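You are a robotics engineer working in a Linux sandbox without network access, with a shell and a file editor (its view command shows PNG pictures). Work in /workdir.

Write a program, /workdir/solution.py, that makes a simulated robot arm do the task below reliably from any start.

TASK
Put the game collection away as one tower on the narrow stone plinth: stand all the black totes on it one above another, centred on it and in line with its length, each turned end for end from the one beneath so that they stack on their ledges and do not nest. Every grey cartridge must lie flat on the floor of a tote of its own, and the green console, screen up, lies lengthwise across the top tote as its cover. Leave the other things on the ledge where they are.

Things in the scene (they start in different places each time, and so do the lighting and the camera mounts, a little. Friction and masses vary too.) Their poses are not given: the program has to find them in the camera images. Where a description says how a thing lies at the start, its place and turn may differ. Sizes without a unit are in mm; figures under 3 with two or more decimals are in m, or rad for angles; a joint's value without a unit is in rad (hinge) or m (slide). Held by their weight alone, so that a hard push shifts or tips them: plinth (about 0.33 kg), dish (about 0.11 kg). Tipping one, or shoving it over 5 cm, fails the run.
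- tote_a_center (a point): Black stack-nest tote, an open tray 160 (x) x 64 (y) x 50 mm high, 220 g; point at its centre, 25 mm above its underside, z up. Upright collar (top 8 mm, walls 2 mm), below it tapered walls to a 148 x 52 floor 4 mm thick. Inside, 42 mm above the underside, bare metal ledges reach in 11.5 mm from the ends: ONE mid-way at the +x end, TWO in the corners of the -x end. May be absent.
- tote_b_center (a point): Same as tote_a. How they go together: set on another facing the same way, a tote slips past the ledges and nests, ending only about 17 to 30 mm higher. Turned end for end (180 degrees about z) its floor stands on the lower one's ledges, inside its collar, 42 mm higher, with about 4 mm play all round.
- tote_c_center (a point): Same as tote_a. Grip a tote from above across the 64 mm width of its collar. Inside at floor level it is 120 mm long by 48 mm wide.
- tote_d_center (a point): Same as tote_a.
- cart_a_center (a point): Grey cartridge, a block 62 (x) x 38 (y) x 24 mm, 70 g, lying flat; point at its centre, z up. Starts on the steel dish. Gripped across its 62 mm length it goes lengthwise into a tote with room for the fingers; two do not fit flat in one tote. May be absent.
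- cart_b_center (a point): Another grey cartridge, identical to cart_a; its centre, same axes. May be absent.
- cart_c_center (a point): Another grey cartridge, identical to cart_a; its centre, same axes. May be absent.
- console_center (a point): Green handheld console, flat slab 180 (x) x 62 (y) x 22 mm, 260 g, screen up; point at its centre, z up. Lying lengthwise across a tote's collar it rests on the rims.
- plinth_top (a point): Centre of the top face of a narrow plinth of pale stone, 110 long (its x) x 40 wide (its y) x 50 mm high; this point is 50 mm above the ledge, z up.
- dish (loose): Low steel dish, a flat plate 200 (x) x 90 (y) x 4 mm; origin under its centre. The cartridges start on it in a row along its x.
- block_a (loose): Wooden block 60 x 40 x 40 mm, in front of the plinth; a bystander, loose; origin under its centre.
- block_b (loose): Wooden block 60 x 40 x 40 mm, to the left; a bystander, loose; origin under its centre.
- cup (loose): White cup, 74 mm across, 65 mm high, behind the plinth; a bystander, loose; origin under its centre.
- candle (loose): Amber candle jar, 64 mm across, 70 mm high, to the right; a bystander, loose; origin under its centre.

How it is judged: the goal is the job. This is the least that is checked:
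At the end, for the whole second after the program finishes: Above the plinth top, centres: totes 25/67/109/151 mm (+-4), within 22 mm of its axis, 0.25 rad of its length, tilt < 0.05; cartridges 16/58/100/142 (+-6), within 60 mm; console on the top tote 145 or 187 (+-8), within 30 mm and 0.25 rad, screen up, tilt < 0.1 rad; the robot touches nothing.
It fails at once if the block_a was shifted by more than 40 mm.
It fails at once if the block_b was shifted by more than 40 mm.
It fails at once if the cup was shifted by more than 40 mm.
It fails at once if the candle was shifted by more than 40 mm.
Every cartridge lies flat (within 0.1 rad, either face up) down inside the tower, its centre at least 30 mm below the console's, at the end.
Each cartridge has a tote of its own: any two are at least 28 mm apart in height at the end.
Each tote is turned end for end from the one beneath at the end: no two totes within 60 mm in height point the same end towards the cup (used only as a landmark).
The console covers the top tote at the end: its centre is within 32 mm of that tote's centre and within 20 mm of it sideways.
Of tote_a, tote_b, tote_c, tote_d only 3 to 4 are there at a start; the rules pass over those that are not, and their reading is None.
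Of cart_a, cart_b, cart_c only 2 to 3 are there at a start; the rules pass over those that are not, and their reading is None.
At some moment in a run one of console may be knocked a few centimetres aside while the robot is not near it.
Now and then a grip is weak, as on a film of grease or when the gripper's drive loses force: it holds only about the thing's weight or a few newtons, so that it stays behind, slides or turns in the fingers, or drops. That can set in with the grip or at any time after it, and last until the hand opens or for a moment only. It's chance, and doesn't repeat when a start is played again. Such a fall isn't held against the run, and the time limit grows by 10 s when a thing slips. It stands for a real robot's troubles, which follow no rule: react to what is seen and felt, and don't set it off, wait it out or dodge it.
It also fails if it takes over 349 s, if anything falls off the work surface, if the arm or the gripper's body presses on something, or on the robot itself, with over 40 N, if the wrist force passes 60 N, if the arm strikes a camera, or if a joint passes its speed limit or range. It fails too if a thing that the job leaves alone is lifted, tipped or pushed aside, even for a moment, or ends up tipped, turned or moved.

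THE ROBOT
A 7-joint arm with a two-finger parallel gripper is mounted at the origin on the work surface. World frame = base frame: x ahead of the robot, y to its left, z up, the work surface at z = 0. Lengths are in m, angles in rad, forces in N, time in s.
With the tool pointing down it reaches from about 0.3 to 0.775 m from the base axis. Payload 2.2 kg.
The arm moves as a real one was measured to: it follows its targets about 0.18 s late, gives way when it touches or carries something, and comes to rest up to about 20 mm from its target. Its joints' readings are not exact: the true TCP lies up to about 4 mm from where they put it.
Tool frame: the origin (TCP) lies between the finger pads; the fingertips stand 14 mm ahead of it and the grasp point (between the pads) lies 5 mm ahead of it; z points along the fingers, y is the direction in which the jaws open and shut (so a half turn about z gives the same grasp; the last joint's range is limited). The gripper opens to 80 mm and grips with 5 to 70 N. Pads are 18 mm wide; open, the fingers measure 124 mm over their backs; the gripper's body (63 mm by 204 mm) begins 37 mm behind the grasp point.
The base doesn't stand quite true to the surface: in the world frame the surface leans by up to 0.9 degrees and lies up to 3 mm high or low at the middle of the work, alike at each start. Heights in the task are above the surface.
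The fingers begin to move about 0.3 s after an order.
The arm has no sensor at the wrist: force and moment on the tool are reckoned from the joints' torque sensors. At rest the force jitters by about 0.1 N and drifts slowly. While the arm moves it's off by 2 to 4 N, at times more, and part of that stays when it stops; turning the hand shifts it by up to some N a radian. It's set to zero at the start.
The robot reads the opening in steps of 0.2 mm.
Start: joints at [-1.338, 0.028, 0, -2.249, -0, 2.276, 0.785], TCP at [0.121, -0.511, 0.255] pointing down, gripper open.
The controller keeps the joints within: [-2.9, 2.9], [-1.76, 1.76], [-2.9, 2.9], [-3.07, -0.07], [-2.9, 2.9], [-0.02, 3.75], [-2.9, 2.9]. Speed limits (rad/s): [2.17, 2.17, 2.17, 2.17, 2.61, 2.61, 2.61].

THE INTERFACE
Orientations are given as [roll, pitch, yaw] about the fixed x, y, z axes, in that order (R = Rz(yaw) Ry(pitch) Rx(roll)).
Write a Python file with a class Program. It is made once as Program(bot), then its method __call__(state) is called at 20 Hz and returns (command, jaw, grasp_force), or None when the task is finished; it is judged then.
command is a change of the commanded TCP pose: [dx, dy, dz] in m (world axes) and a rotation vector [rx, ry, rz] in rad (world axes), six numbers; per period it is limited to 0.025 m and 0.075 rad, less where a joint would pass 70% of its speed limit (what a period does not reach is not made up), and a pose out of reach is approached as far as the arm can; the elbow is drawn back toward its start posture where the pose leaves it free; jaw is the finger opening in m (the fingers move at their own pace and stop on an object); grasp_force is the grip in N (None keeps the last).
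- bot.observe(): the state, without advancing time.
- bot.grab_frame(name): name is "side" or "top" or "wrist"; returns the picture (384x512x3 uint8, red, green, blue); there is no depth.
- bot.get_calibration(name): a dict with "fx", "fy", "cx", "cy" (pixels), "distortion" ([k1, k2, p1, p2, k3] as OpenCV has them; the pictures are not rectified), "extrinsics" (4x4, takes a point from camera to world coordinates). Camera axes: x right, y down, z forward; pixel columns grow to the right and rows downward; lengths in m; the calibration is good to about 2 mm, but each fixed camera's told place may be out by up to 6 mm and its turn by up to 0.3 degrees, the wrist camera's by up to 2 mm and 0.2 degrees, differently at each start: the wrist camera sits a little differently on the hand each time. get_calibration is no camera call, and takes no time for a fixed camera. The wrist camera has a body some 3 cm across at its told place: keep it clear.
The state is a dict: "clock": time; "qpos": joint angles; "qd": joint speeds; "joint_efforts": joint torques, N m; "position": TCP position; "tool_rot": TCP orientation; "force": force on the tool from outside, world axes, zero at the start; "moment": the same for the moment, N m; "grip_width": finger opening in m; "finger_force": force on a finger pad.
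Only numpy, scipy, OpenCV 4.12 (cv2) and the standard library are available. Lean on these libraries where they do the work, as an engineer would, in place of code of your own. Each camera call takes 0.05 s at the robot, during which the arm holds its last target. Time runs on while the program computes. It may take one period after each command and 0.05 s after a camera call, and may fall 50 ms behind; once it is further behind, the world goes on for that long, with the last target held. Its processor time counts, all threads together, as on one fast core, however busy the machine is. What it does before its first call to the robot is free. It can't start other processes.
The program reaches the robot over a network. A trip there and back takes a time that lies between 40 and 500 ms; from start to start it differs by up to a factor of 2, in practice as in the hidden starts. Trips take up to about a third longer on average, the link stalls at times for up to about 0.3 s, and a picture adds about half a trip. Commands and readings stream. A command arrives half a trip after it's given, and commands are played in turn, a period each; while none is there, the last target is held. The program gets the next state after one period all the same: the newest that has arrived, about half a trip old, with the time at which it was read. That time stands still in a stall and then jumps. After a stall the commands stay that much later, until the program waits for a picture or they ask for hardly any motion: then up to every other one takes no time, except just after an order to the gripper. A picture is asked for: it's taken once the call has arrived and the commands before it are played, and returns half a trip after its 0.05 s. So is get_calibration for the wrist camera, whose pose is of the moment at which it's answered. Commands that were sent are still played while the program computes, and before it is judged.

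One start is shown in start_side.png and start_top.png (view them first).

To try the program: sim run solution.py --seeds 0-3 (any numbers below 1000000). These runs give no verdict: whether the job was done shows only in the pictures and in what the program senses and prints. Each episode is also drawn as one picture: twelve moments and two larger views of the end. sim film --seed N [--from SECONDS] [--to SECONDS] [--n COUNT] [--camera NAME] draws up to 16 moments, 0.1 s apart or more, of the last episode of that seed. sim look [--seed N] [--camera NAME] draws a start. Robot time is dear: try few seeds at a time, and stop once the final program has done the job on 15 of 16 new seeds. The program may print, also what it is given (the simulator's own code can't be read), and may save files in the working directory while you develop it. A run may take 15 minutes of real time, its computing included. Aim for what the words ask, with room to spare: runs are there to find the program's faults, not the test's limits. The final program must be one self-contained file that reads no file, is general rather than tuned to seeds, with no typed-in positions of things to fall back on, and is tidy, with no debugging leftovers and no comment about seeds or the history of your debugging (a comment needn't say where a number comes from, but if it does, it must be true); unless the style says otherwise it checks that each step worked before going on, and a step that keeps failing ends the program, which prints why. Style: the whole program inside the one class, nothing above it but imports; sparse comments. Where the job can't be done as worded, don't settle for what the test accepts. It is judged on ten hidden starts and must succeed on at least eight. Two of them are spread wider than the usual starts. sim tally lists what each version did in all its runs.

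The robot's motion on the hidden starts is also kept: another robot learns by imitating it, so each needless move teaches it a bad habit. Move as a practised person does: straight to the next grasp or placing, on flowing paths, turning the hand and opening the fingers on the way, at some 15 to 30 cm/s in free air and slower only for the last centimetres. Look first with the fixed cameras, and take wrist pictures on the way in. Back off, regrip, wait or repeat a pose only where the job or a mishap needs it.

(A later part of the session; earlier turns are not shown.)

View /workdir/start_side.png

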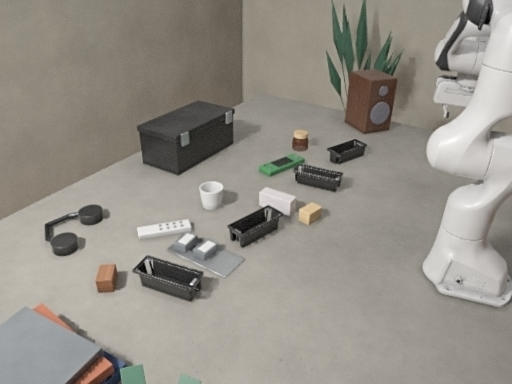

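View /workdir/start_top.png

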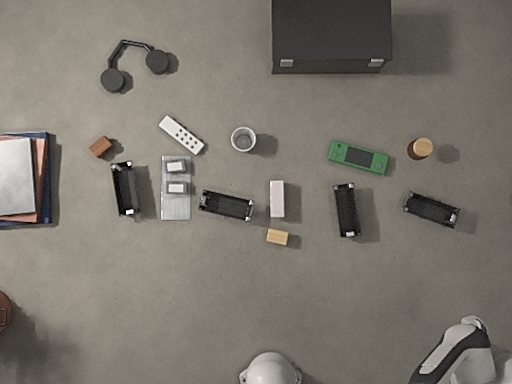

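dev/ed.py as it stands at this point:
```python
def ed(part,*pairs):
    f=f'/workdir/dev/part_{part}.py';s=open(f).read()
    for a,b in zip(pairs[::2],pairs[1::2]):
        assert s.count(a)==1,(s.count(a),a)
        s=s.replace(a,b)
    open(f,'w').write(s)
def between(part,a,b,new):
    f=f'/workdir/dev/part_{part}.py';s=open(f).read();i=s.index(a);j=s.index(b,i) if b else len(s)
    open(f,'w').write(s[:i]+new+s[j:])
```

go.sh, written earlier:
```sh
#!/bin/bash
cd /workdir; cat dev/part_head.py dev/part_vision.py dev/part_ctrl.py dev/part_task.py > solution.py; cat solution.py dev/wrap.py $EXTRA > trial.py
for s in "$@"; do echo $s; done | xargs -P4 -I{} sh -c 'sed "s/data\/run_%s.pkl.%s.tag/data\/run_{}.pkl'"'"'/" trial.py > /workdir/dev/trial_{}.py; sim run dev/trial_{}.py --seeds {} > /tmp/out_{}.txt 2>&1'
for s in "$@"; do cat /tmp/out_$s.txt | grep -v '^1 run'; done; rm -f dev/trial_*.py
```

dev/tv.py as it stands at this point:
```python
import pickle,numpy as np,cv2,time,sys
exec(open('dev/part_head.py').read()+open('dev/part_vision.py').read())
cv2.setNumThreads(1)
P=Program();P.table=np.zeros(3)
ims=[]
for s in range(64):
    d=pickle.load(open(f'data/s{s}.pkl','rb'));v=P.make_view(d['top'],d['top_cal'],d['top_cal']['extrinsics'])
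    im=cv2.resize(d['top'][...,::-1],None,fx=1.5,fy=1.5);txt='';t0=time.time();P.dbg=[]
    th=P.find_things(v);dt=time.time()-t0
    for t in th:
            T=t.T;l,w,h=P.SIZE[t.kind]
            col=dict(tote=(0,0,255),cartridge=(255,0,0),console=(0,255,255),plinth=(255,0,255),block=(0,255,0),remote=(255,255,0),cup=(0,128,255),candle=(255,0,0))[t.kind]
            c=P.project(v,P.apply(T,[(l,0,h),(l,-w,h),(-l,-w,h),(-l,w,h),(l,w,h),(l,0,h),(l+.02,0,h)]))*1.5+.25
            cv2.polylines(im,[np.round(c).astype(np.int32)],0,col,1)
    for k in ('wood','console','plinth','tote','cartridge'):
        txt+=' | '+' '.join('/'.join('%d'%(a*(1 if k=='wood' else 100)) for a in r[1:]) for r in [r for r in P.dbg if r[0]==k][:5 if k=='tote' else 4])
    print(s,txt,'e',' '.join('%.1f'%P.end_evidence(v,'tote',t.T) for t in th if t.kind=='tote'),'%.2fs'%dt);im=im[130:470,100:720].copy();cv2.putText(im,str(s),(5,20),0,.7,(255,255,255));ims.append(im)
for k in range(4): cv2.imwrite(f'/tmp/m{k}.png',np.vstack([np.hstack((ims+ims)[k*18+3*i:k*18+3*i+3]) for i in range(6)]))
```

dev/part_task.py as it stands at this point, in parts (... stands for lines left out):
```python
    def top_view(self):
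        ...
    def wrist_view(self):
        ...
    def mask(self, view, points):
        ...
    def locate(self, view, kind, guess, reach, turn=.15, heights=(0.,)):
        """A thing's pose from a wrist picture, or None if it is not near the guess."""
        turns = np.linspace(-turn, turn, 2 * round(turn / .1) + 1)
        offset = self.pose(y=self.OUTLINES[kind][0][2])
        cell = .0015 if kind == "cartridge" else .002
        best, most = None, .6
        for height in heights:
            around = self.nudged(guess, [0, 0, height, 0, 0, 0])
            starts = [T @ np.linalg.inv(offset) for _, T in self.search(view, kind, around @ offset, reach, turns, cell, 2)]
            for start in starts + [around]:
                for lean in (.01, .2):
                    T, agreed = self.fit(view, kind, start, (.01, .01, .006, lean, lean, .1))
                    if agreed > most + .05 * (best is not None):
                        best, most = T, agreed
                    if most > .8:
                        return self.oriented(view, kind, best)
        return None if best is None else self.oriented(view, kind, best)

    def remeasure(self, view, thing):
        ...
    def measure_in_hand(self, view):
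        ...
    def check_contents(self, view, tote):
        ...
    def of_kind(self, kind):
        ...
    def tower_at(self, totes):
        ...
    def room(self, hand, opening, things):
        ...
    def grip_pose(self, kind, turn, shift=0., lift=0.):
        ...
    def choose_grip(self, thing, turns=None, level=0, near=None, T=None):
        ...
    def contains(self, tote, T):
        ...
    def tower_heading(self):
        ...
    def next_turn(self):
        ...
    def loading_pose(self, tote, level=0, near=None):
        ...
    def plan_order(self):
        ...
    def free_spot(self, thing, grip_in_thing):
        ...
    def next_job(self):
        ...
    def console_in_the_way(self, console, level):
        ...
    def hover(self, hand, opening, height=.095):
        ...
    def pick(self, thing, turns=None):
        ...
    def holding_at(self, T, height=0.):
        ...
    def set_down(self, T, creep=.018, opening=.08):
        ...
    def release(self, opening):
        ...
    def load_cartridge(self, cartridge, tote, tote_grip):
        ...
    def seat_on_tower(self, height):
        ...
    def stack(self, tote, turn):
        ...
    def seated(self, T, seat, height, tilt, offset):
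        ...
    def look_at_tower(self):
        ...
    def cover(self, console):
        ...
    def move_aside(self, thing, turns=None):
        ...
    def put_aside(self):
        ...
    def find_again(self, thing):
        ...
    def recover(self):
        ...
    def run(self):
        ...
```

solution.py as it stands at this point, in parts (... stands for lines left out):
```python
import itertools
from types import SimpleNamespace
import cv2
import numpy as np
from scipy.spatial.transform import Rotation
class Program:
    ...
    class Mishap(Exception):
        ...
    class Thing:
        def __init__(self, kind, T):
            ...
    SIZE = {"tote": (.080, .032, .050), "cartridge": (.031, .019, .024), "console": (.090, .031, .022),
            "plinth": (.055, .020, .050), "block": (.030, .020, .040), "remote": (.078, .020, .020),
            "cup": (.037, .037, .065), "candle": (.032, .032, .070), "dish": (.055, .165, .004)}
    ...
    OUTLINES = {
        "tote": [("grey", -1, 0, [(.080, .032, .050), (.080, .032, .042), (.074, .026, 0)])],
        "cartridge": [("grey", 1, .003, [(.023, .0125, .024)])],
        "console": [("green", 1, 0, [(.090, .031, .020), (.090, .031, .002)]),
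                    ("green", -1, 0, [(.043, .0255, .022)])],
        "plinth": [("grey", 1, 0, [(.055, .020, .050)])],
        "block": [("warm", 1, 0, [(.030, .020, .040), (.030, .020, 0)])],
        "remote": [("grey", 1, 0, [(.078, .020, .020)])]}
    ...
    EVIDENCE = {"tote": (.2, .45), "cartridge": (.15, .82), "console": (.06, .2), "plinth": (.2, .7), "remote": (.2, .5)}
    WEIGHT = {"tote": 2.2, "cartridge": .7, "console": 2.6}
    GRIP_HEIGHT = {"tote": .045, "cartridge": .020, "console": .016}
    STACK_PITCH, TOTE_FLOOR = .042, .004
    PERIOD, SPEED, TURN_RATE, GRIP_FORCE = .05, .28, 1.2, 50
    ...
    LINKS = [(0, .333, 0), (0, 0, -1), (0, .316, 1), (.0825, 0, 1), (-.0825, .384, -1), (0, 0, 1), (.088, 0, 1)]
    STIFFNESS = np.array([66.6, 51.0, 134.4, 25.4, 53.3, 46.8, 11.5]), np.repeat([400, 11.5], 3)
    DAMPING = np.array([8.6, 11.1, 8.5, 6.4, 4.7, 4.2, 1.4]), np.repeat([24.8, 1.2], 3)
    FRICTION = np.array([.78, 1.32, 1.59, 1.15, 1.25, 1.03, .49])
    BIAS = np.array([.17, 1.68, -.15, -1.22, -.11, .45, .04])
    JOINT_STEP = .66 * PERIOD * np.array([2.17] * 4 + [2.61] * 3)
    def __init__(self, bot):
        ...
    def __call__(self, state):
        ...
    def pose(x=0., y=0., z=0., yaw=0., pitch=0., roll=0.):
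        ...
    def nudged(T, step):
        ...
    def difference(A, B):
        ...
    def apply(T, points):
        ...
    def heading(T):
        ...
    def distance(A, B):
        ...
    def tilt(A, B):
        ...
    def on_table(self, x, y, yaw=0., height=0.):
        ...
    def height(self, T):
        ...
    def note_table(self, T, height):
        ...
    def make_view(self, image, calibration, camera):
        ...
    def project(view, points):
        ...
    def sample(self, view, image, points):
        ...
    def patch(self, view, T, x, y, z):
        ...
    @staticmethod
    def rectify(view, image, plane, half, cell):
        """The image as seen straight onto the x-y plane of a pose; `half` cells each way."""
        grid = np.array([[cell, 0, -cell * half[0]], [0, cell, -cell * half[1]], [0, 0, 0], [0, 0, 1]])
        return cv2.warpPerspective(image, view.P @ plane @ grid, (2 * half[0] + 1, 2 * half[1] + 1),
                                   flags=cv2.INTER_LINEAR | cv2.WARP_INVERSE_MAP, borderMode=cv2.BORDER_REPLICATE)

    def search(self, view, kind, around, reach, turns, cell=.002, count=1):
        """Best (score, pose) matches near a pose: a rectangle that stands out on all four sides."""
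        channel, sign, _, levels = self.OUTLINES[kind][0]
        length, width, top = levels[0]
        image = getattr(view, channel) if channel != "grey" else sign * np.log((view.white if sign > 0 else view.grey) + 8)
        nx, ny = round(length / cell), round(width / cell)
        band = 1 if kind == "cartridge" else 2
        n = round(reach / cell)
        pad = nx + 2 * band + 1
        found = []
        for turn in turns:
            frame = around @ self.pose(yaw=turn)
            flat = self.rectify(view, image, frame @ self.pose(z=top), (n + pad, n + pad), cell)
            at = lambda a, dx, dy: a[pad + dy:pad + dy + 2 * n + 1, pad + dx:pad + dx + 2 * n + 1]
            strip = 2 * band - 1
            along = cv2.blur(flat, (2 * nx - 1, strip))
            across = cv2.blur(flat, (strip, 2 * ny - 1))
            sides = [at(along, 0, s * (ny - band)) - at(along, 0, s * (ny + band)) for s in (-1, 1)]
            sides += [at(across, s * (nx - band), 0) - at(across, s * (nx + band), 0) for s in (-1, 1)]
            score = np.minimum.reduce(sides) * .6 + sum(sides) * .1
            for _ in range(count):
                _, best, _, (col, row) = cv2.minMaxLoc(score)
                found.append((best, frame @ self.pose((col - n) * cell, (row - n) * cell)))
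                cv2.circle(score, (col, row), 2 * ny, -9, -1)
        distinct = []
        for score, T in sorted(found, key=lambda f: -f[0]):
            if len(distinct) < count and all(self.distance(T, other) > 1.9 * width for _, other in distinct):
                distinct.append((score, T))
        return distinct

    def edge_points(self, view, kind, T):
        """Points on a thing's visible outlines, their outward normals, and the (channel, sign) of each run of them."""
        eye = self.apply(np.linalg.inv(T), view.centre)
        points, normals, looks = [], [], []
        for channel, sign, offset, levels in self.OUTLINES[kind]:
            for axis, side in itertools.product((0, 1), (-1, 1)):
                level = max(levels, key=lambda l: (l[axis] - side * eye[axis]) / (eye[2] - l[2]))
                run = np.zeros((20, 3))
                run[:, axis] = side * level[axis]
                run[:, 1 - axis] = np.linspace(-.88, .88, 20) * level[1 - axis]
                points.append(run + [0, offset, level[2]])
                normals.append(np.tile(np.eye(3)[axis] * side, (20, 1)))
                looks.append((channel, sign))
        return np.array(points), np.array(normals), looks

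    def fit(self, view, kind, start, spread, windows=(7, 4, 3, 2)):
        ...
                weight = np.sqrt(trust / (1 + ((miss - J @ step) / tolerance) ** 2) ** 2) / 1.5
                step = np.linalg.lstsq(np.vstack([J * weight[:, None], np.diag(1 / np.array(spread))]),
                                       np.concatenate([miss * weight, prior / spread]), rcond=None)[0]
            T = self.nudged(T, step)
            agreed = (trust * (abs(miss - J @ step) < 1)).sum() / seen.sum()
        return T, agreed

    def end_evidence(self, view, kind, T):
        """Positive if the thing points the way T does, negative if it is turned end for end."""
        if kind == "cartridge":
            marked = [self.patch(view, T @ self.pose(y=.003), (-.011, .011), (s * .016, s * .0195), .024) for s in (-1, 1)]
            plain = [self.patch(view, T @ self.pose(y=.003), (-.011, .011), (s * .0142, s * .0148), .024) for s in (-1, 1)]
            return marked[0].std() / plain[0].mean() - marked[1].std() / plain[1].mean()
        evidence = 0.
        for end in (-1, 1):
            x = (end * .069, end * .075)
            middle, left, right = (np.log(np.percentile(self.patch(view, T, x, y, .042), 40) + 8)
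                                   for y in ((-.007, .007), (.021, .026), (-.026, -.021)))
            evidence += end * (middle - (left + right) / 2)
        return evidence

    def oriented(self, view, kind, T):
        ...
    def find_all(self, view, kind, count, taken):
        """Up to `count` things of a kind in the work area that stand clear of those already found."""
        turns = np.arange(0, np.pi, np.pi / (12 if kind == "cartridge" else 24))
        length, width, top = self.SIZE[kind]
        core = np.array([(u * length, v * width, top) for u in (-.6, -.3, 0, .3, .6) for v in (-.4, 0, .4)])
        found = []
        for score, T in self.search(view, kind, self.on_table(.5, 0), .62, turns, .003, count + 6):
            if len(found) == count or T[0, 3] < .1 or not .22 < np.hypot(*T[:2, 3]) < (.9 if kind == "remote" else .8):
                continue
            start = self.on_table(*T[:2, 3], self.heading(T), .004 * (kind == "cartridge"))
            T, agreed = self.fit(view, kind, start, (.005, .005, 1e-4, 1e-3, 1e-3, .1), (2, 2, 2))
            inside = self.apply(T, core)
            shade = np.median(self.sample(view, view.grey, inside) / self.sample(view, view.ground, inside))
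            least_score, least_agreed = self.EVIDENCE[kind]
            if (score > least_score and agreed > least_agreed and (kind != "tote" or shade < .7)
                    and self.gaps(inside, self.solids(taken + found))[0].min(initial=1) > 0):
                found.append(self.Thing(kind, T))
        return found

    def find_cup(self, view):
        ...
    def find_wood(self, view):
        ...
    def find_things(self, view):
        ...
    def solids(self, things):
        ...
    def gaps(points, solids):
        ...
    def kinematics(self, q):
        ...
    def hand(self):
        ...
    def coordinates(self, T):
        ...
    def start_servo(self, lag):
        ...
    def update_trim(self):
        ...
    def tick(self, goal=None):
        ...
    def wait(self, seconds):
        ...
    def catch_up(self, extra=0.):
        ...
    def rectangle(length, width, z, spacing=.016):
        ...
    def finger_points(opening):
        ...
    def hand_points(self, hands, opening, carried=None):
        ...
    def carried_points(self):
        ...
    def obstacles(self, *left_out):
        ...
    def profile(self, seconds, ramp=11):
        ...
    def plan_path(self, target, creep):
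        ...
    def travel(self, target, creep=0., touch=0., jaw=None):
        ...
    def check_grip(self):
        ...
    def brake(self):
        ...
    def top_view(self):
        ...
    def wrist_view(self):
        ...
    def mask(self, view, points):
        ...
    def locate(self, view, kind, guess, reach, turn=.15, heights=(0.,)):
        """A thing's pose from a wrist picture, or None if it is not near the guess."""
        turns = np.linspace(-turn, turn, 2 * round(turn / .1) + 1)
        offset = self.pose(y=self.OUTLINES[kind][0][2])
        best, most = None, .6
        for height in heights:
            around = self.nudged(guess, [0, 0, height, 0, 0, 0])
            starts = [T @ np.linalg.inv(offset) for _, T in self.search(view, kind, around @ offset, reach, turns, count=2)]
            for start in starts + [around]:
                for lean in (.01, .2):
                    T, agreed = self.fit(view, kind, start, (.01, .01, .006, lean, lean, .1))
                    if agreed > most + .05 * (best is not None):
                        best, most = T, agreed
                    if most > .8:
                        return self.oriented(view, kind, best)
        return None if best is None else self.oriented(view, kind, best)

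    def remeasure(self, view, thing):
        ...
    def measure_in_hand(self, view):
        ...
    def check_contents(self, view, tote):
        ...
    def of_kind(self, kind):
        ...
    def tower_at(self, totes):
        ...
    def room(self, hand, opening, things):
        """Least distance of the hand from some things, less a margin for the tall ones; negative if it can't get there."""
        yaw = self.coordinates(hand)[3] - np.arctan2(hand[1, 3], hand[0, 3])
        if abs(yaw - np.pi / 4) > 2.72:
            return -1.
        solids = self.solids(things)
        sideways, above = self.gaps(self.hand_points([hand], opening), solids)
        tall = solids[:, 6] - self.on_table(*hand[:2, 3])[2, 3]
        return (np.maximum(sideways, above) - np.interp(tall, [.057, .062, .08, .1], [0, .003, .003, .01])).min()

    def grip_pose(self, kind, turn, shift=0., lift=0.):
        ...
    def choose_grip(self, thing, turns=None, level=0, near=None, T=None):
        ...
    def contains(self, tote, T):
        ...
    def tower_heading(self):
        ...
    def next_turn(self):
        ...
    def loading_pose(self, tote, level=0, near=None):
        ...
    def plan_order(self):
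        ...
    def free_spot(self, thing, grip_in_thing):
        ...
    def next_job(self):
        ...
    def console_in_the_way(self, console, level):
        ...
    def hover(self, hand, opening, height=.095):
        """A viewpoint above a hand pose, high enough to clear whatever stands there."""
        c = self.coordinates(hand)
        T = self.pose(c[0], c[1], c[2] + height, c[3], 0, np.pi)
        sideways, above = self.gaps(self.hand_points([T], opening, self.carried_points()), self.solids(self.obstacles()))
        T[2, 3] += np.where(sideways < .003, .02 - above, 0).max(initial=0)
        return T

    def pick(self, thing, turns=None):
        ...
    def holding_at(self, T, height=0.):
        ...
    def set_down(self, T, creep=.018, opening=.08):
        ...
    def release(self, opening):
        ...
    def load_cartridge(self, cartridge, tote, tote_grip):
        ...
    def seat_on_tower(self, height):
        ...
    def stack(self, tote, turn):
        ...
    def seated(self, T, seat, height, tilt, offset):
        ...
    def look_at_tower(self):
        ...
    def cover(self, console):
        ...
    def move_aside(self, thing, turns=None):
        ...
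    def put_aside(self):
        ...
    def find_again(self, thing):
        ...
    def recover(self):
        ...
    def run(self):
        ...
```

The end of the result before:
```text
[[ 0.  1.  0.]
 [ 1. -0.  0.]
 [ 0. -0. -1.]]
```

```bash
cd /workdir/dev; python3 - <<'E'
from ed import *
ed('task','''        yaw = self.coordinates(hand)[3] - np.arctan2(hand[1, 3], hand[0, 3])
        if abs(yaw - np.pi / 4) > 2.72:
''','''        c = self.coordinates(hand)
        already_there = np.hypot(*(c - self.goal)[:2]) < .1 and abs(c[3] - self.goal[3]) < .4
        if abs(c[3] - np.arctan2(c[1], c[0]) - np.pi / 4) > (2.8 if already_there else 2.62):
''')
E
cd ..; OMP_NUM_THREADS=1 python3 - <<'E'
import pickle,numpy as np
exec(''.join(open(f'dev/part_{p}.py').read() for p in ('head','vision','ctrl','task')))
P=Program(None);o=[]
for s in range(64):
    d=pickle.load(open(f'data/s{s}.pkl','rb'));v=P.make_view(d['top'],d['top_cal'],d['top_cal']['extrinsics'])
    k=[t.kind for t in P.find_things(v)];o.append('%d:%d%d%s'%(s,k.count('tote'),k.count('cartridge'),'' if 'console' in k and 'plinth' in k else '!'))
print(*o)
E
dev/go.sh 1; python3 dev/show.py 1
```

View /tmp/a.png

View /tmp/b.png

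```text
0:32 1:33 2:32 3:32 4:32 5:42 6:32 7:42 8:42 9:43 10:33 11:32 12:33 13:42 14:43 15:43 16:33 17:32 18:42 19:32 20:42 21:33 22:33 23:33 24:32 25:43 26:42 27:33 28:30 29:32 30:32 31:43 32:32 33:43 34:32 35:42 36:43 37:43 38:42 39:42 40:32 41:42 42:43 43:32 44:33 45:33 46:33 47:32 48:33 49:42 50:33 51:42 52:43 53:32 54:43 55:33 56:43 57:32 58:32 59:33 60:33 61:42 62:33 63:42
seed 1: ran (11.68 s, 0.4 s of it while the program computed)
  peaks (forces smoothed over 0.04 s; joint_speed as a share of its limit): {'wrist_N': 1.79, 'joint_speed': 0.47}
  printed:
    While loading a cartridge: a tote is not where it was expected.
seed 1 drawn, picture: /workdir/pics/film_70_1.png
0.9 JOB loading a cartridge 0.02s lag 0.35 table [0. 0. 0.]
5.0  locate cartridge pic 1 [573.2 164.7 2.5 | 0.002 -0.000 1.981] d [  6.3 -11.1  -1.5] ['1.00'] 0.00s ev 2.22
7.0  picked err [ 1.3 -0.4 -1.1 -5.3 -2.5 -2.7] w 61.7 f 50 open 0.078 [-1.0 -0.0 23.9 | 3.142 0.000 -1.571]
9.8  inhand pic 2 [-1.5 -2.1 22.1 | -3.130 -0.006 -1.576] d [ -0.5  -2.1  -1.8  -6.1 -12.1  -4.9] ['1.00']
9.8  locate tote pic 2 None d None ['0.37', '0.40', '0.58', '0.39'] 0.01s 
9.8 MISHAP w 61.7 f 50 [468.4 415.6 135.9 | -3.140 -0.001 2.016]
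```

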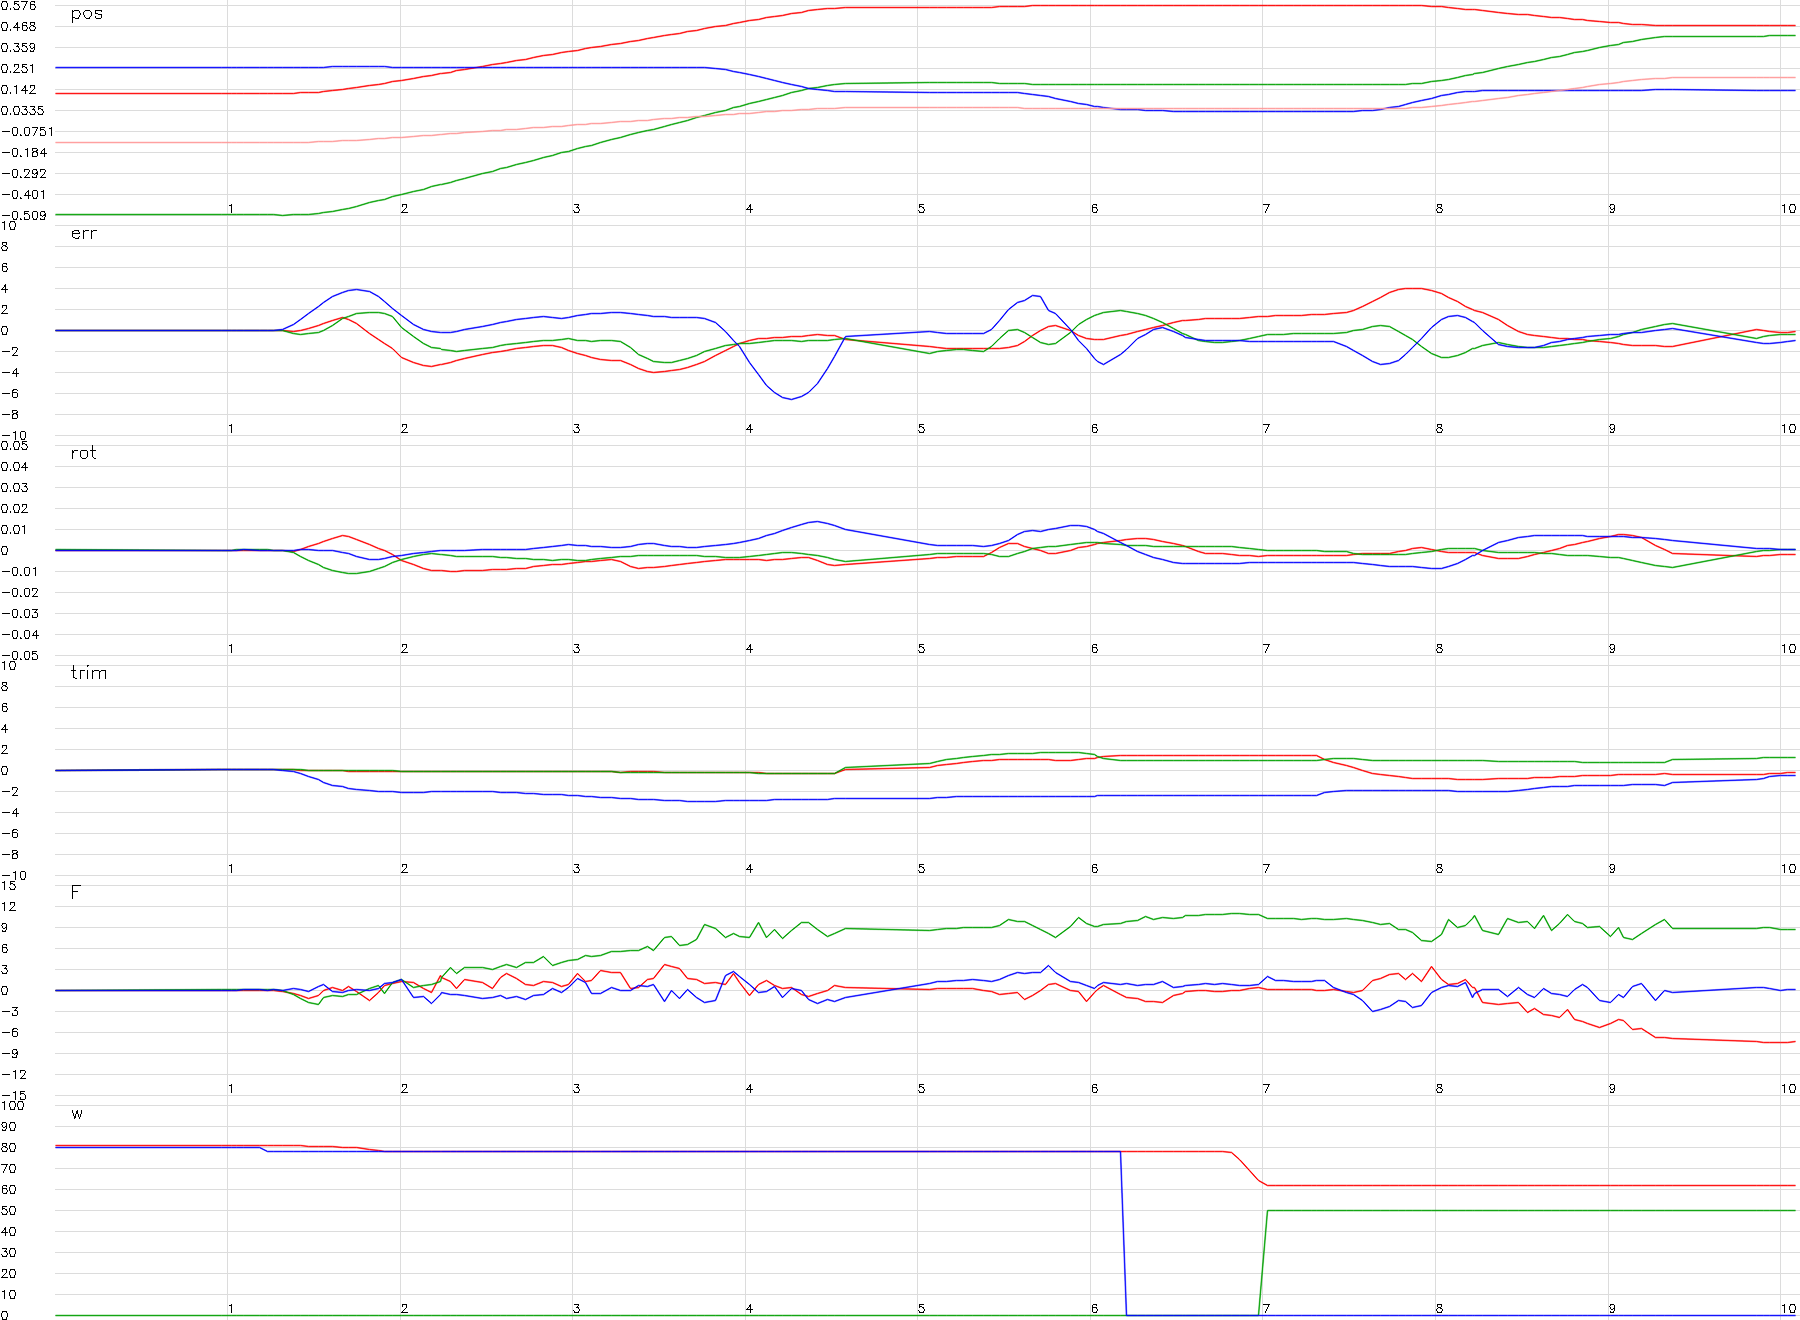

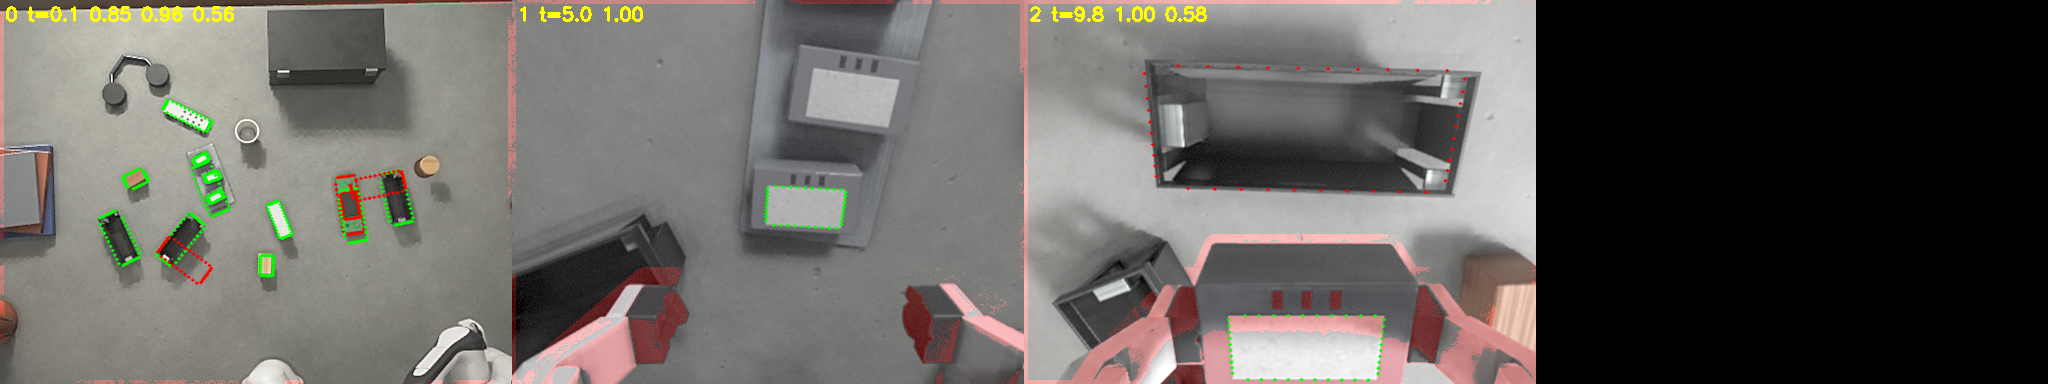

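```bash
cd /workdir/dev; python3 - <<'E'
from ed import *
between('vision','    def search(','    def edge_points','''    def search(self, view, kind, around, reach, turns, cell=.002, count=1):
        """Best (score, pose) matches near a pose: a rectangle that stands out on all four sides."""
        channel, sign, _, levels = self.OUTLINES[kind][0]
        length, width, top = levels[0]
        image = getattr(view, channel) if channel != "grey" else sign * np.log((view.white if sign > 0 else view.grey) + 8)
        nx, ny, n = (round(size / cell - .1) for size in (length, width, reach))
        band = 1 if kind == "cartridge" else 2
        pad = nx + 2 * band + 1
        at = lambda a, dx, dy: a[pad + dy:pad + dy + 2 * n + 1, pad + dx:pad + dx + 2 * n + 1]
        found = []
        for turn in turns:
            frame = around @ self.pose(yaw=turn)
            flat = self.rectify(view, image, frame @ self.pose(z=top), (n + pad, n + pad), cell)
            sides = []
            if kind == "tote" and cell < .002:
                # Close up the glossy inside may be as bright as the table, so only the rim's edge counts.
                for (dx, dy), run in (((1, 0), (1, 2 * ny - 1)), ((0, 1), (2 * nx - 1, 1))):
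                    slope = cv2.Sobel(flat, cv2.CV_32F, dx, dy)
                    for s in (-1, 1):
                        edge = cv2.blur(np.clip(-s * slope, -.2, 1), run)
                        sides.append(at(cv2.dilate(edge, np.ones((1 + 2 * dy, 1 + 4 * dx))), s * dx * nx, s * dy * ny))
            else:
                along, across = cv2.blur(flat, (2 * nx - 1, 2 * band - 1)), cv2.blur(flat, (2 * band - 1, 2 * ny - 1))
                inner, outer = ([at(along, 0, s * (ny + b)) for s in (-1, 1)] + [at(across, s * (nx + b), 0) for s in (-1, 1)]
                                for b in (-band, band))
                if kind == "cartridge":
                    inner = [np.minimum.reduce(inner)] * 4
                sides = [i - o for i, o in zip(inner, outer)]
            score = np.minimum.reduce(sides) * .6 + sum(sides) * .1
            for _ in range(count):
                _, best, _, (col, row) = cv2.minMaxLoc(score)
                found.append((best, frame @ self.pose((col - n) * cell, (row - n) * cell)))
                cv2.circle(score, (col, row), 2 * ny, -9, -1)
        distinct = []
        for score, T in sorted(found, key=lambda f: -f[0]):
            if len(distinct) < count and all(self.distance(T, other) > 1.9 * width for _, other in distinct):
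                distinct.append((score, T))
        return distinct

''')
between('vision','    def fit(','    def end_evidence','''    def scan_edges(self, view, kind, T, window):
        """For points on a thing's outlines: their pixels, the outward direction there, and the offset to the image's edge."""
        local, normals, looks = self.edge_points(view, kind, T)
        pixels, ahead, beside = (self.project(view, self.apply(T, local + .001 * step))
                                 for step in (0, normals, np.cross([0, 0, 1], normals)))
        out = (beside - pixels)[..., ::-1] * [1, -1] / np.linalg.norm(beside - pixels, axis=-1, keepdims=True).clip(1e-6)
        per_mm = ((ahead - pixels) * out).sum(-1, keepdims=True)
        out *= np.sign(per_mm)
        steps = np.arange(-window - 1, window + 1.01, .25)
        slopes = []
        for centre, direction, scale, (channel, sign) in zip(pixels, out, abs(per_mm), looks):
            def slope(inward):
                scan = centre[:, None] + (steps - inward)[..., None] * direction[:, None]
                profile = cv2.blur(cv2.remap(getattr(view, channel), scan.astype(np.float32), None, cv2.INTER_CUBIC), (3, 3))
                return sign * (profile[:, :-8] - profile[:, 8:]), profile.mean(1, keepdims=True) + 8
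            edge, level = slope(0)
            # A tote's rim is 2 mm wide; counting its inner edge too keeps that from passing for the outer one.
            inner = abs(slope(2 * scale)[0]) * .8 * (edge > 0) if kind == "tote" and scale.mean() > 1 else 0
            slopes.append(np.stack([edge, edge + np.minimum(inner, 2.5 * edge.clip(0))]) / (level if channel == "grey" else .5))
        edge, likely = np.concatenate(slopes, 1)
        peak = likely.argmax(1)
        miss = steps[4:-4][peak]
        seen = cv2.remap(view.usable, pixels.astype(np.float32), None, cv2.INTER_NEAREST).ravel() > 0
        trust = seen * (abs(miss) < window) * np.clip(edge[np.arange(len(peak)), peak] / .08 - .4, 0, 1)
        return self.apply(T, local).reshape(-1, 3), pixels.reshape(-1, 2), out.reshape(-1, 2), miss, trust, seen.sum()

    def fit(self, view, kind, start, spread, windows=(5, 3, 3, 2)):
        """Fit a thing's outlines to image edges. Returns its pose and the share of the outline that agrees."""
        T, agreed = start, 0.
        for window in windows:
            points, pixels, out, miss, trust, seen = self.scan_edges(view, kind, T, window)
            if seen < 20:
                return T, 0.
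            moves = [*np.eye(3), *(np.cross(axis, points - T[:3, 3]) for axis in np.eye(3))]
            J = np.array([((self.project(view, points + 1e-4 * m) - pixels) * out).sum(1) / 1e-4 for m in moves]).T
            prior, step = self.difference(start, T), np.zeros(6)
            for tolerance in (window, window / 2, 1., .7):
                weight = np.sqrt(trust) / (1 + ((miss - J @ step) / tolerance) ** 2) / 1.5
                step = np.linalg.lstsq(np.vstack([J * weight[:, None], np.diag(1 / np.array(spread))]),
                                       np.concatenate([miss * weight, prior / spread]), rcond=None)[0]
            T = self.nudged(T, step)
            agreed = (trust * (abs(miss - J @ step) < 1)).sum() / seen
        return T, agreed

''')
ed('vision','(.9 if kind == "remote" else .8)','(1 if kind == "remote" else .8)','(kind != "tote" or shade < .7)','(shade < .7 if kind == "tote" else kind == "console" or shade > 1.1)')
ed('task','''        turns = np.linspace(-turn, turn, 2 * round(turn / .1) + 1)
''','''        cell, angle = {"tote": (.001 if reach < .05 else .0015, .04), "cartridge": (.0015, .1)}.get(kind, (.002, .1))
        turns = np.linspace(-turn, turn, 2 * round(turn / angle) + 1)
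''','''        cell = .0015 if kind == "cartridge" else .002
''','')
E
cd ..; cat > dev/counts.py <<'E'
import pickle,numpy as np
exec(''.join(open(f'dev/part_{p}.py').read() for p in ('head','vision','ctrl','task')))
P=Program(None);o=[]
for s in range(64):
    d=pickle.load(open(f'data/s{s}.pkl','rb'));v=P.make_view(d['top'],d['top_cal'],d['top_cal']['extrinsics'])
    th=P.find_things(v);k=[t.kind for t in th];o.append('%d:%d%d%s'%(s,k.count('tote'),k.count('cartridge'),'' if 'console' in k and 'plinth' in k and 'remote' in k else '!'))
print(*o)
E
OMP_NUM_THREADS=1 python3 dev/counts.py
dev/go.sh 1; python3 dev/show.py 1
```

View /tmp/b.png

```text
0:32 1:33 2:32 3:32 4:32 5:42 6:32 7:42 8:42 9:43 10:33 11:32 12:33 13:42 14:43 15:43 16:33 17:32 18:42 19:32 20:42 21:33 22:33 23:33 24:32 25:43 26:42 27:33 28:33 29:32 30:32 31:43 32:32 33:43 34:32 35:42 36:43 37:43 38:42 39:42 40:32 41:42 42:43 43:32 44:33 45:33 46:33 47:32 48:33 49:42 50:33 51:42 52:43 53:32 54:43 55:33 56:43 57:32 58:32 59:33 60:33 61:42 62:33 63:42
seed 1: ran (79.04 s, 0.48 s of it while the program computed)
  peaks (forces smoothed over 0.04 s; joint_speed as a share of its limit): {'wrist_N': 6.89, 'joint_speed': 0.47}
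  printed:
    The tower is complete.
seed 1 drawn, picture: /workdir/pics/film_71_1.png
0.9 JOB loading a cartridge 0.02s lag 0.35 table [0. 0. 0.]
5.0  locate cartridge pic 1 [573.2 164.7 2.5 | 0.002 -0.000 1.981] d [  6.3 -11.1  -1.5] ['1.00'] 0.00s ev 2.22
7.0  picked err [ 1.3 -0.4 -1.1 -5.3 -2.5 -2.7] w 61.7 f 50 open 0.078 [-1.0 -0.0 23.9 | 3.142 0.000 -1.571]
9.8  inhand pic 2 [-1.6 -2.0 22.1 | -3.129 -0.006 -1.576] d [ -0.5  -2.   -1.8  -6.5 -12.2  -5.2] ['1.00']
9.8  locate tote pic 2 [453.7 457.4 -0.6 | 0.004 -0.001 -2.732] d [5.2 0.2 1.5] ['0.84'] 0.01s ev 1.72
11.8  release err [ 1.3  0.4  3.2 -2.6 -4.9  0.9] F [-6.4  6.5  3.2]
12.5 JOB stacking a tote 0.02s lag 0.36 table [-0.0009 -0.0033  0.0001]
15.2  locate tote pic 3 [452.7 459.2 0.6 | 0.006 0.002 -2.738] d [-1.   1.8  1.2] ['0.87'] 0.01s ev 1.71
15.2  locate cartridge pic 3 [457.2 460.1 3.8 | 0.007 0.004 -2.737] d [ 4.5  0.9 -0.8] ['1.00'] 0.00s ev 2.74
17.1  picked err [-0.7  0.8  0.3  0.4  0.7  5.1] w 63.6 f 50 open 0.08 [0.4 -0.0 50.3 | 3.142 0.000 3.142]
20.0  inhand pic 4 [-1.3 -2.0 49.6 | -3.134 -0.001 -3.140] d [-1.7 -2.  -0.7 -7.4  0.8  1.5] ['1.00']
21.8  release err [-0.2 -0.   2.6 -1.4 -1.7 -6. ] F [ 1.8  8.6 -1.3]
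24.0  locate tote pic 5 [491.6 -34.8 52.7 | 0.003 -0.003 -2.807] d [-0.2 -1.6 -0.8] ['0.96'] 0.01s ev 1.62
24.0  locate cartridge pic 5 [496.2 -34.3 55.7 | 0.003 -0.002 -2.811] d [ 4.6  0.5 -1. ] ['1.00'] 0.01s ev 2.50
24.0 JOB loading a cartridge 0.01s lag 0.37 table [-0.0009 -0.0033  0.0001]
26.1  locate cartridge pic 6 [637.1 174.2 0.9 | 0.006 -0.001 1.897] d [-2.4  0.9 -1.7] ['1.00'] 0.00s ev 2.27
28.2  picked err [ 0.4 -0.2  0.3 -1.9 -1.9  0.3] w 61.7 f 50 open 0.078 [-0.4 -0.0 25.3 | 3.142 0.000 -1.571]
30.5  inhand pic 7 [-1.1 -1.9 22.2 | -3.130 -0.010 -1.576] d [ -0.7  -1.9  -3.1  -9.6 -12.1  -5.2] ['1.00']
30.5  locate tote pic 7 [442.1 270.5 2.5 | 0.006 -0.006 2.416] d [0.8 1.3 3.1] ['0.88'] 0.01s ev 2.35
32.6  release err [ 0.7  0.4  1.3  1.  -1.3  2. ] F [-3.1 10.7  0.6]
33.2 JOB stacking a tote 0.00s lag 0.38 table [ 0.0004 -0.0176 -0.0023]
35.9  locate tote pic 8 [444.8 264.9 -2.6 | 0.033 0.076 2.400] d [ 2.7 -5.6 -5.1] ['0.68', '0.72', '0.72', '0.74'] 0.02s ev 2.44
35.9  locate cartridge pic 8 [450.4 263.4 -0.8 | 0.033 0.073 2.417] d [ 5.7 -1.8 -2.2] ['1.00'] 0.00s ev 1.50
38.0  picked err [ 1.4 -0.4  0.3 -5.9 -5.1  8.3] w 63.3 f 50 open 0.08 [1.7 -0.0 50.2 | -3.142 0.000 0.000]
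41.2  inhand pic 9 [6.9 -1.6 46.4 | 3.129 0.090 -0.008] d [  5.2  -1.6  -3.8 -11.8  90.5  -7.7] ['0.67', '0.60', '0.55', '0.57', '0.68', '0.46', '0.91']
42.7  release err [ 1.7 -0.9  2.   0.3 -5.3 -2.8] F [ 0.6  9.2 -0.4]
45.0  locate tote pic 10 [494.1 -37.6 94.9 | -0.000 0.011 0.330] d [-0.1 -2.   0.8] ['0.95'] 0.01s ev 1.51
45.0  locate cartridge pic 10 [492.0 -41.6 97.8 | -0.001 0.010 0.334] d [-2.1 -3.9 -1.2] ['1.00'] 0.00s ev 1.87
45.0 JOB loading a cartridge 0.00s lag 0.39 table [ 0.0004 -0.0176 -0.0023]
47.4  locate cartridge pic 11 [693.3 206.8 -0.4 | 0.018 -0.003 1.952] d [-1.5 -2.1 -0.9] ['1.00'] 0.00s ev 2.19
49.3  picked err [ 0.5 -0.2  0.5  0.1 -0.7 -0.4] w 61.7 f 50 open 0.078 [-0.4 -0.0 25.5 | 3.142 0.000 -1.571]
53.1  inhand pic 12 [-0.7 -2.0 21.4 | 3.137 -0.009 -1.572] d [-0.3 -2.  -4.1 -9.3  4.7 -1.1] ['1.00']
53.1  locate tote pic 12 [551.7 -400.6 3.4 | 0.003 -0.022 -2.990] d [-4.1 -5.5  2.9] ['0.96'] 0.01s ev 1.97
55.2  release err [ 0.8  0.2  2.7 -2.1 -0.2  4.6] F [-5.3 11.6 -0.1]
55.9 JOB stacking a tote 0.00s lag 0.36 table [ 0.0016 -0.0221 -0.0065]
58.6  locate tote pic 13 [551.9 -396.7 3.9 | 0.004 -0.019 -2.987] d [0.3 4.  0.5] ['0.90'] 0.01s ev 1.66
58.6  locate cartridge pic 13 [550.8 -397.5 5.9 | 0.004 -0.018 -2.980] d [-1.2 -0.8 -2. ] ['1.00'] 0.00s ev 2.44
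60.7  picked err [-0.2 -0.5  0.  -0.  -2.4 -0.5] w 63.6 f 50 open 0.08 [0.1 -0.0 50.0 | 3.142 0.000 3.142]
63.4  inhand pic 14 [1.7 -1.8 49.6 | -3.130 -0.003 3.140] d [  1.6  -1.8  -0.4 -11.9   2.9  -1.7] ['0.80']
64.9  release err [ 0.5  0.6  2.5 -2.6 -3.4  1.3] F [1.4 8.4 0.2]
67.3  locate tote pic 15 [495.1 -40.0 136.6 | 0.003 -0.016 -2.816] d [-0.6 -3.  -0.3] ['0.99'] 0.01s ev 1.52
67.3  locate cartridge pic 15 [494.6 -41.1 138.9 | 0.003 -0.015 -2.805] d [-0.6 -1.2 -1.7] ['1.00'] 0.00s ev 2.39
67.3 JOB covering the tower 0.00s lag 0.39 table [ 0.0016 -0.0221 -0.0065]
69.3  locate console pic 16 [507.9 -295.6 -2.7 | -0.001 0.021 0.097] d [-31.  -39.9  -5.1] ['0.75', '0.78', '0.19', '0.19', '0.03', '0.03'] 0.03s 
71.3  picked err [-0.2  0.7  0.5  2.  -0.1 -1.1] w 61.7 f 50 open 0.078 [0.1 -0.0 21.5 | -3.142 0.000 0.000]
73.9  inhand pic 17 [3.3 -2.1 17.1 | 3.134 0.015 -0.005] d [ 3.1 -2.1 -4.4 -7.1 15.2 -5. ] ['1.00']
75.3  release err [ 0.2 -0.3  1.5  0.3 -0.8 -0.1] F [ 0.7  9.1 -0.5]
77.5  locate console pic 18 [497.1 -42.1 185.9 | -0.019 0.012 0.318] d [ 0.6 -2.1  0.3] ['0.62', '0.62', '0.25', '0.31', '0.62', '0.67'] 0.03s 
77.5 JOB None 0.00s lag 0.38 table [ 0.0016 -0.0221 -0.0065]
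```

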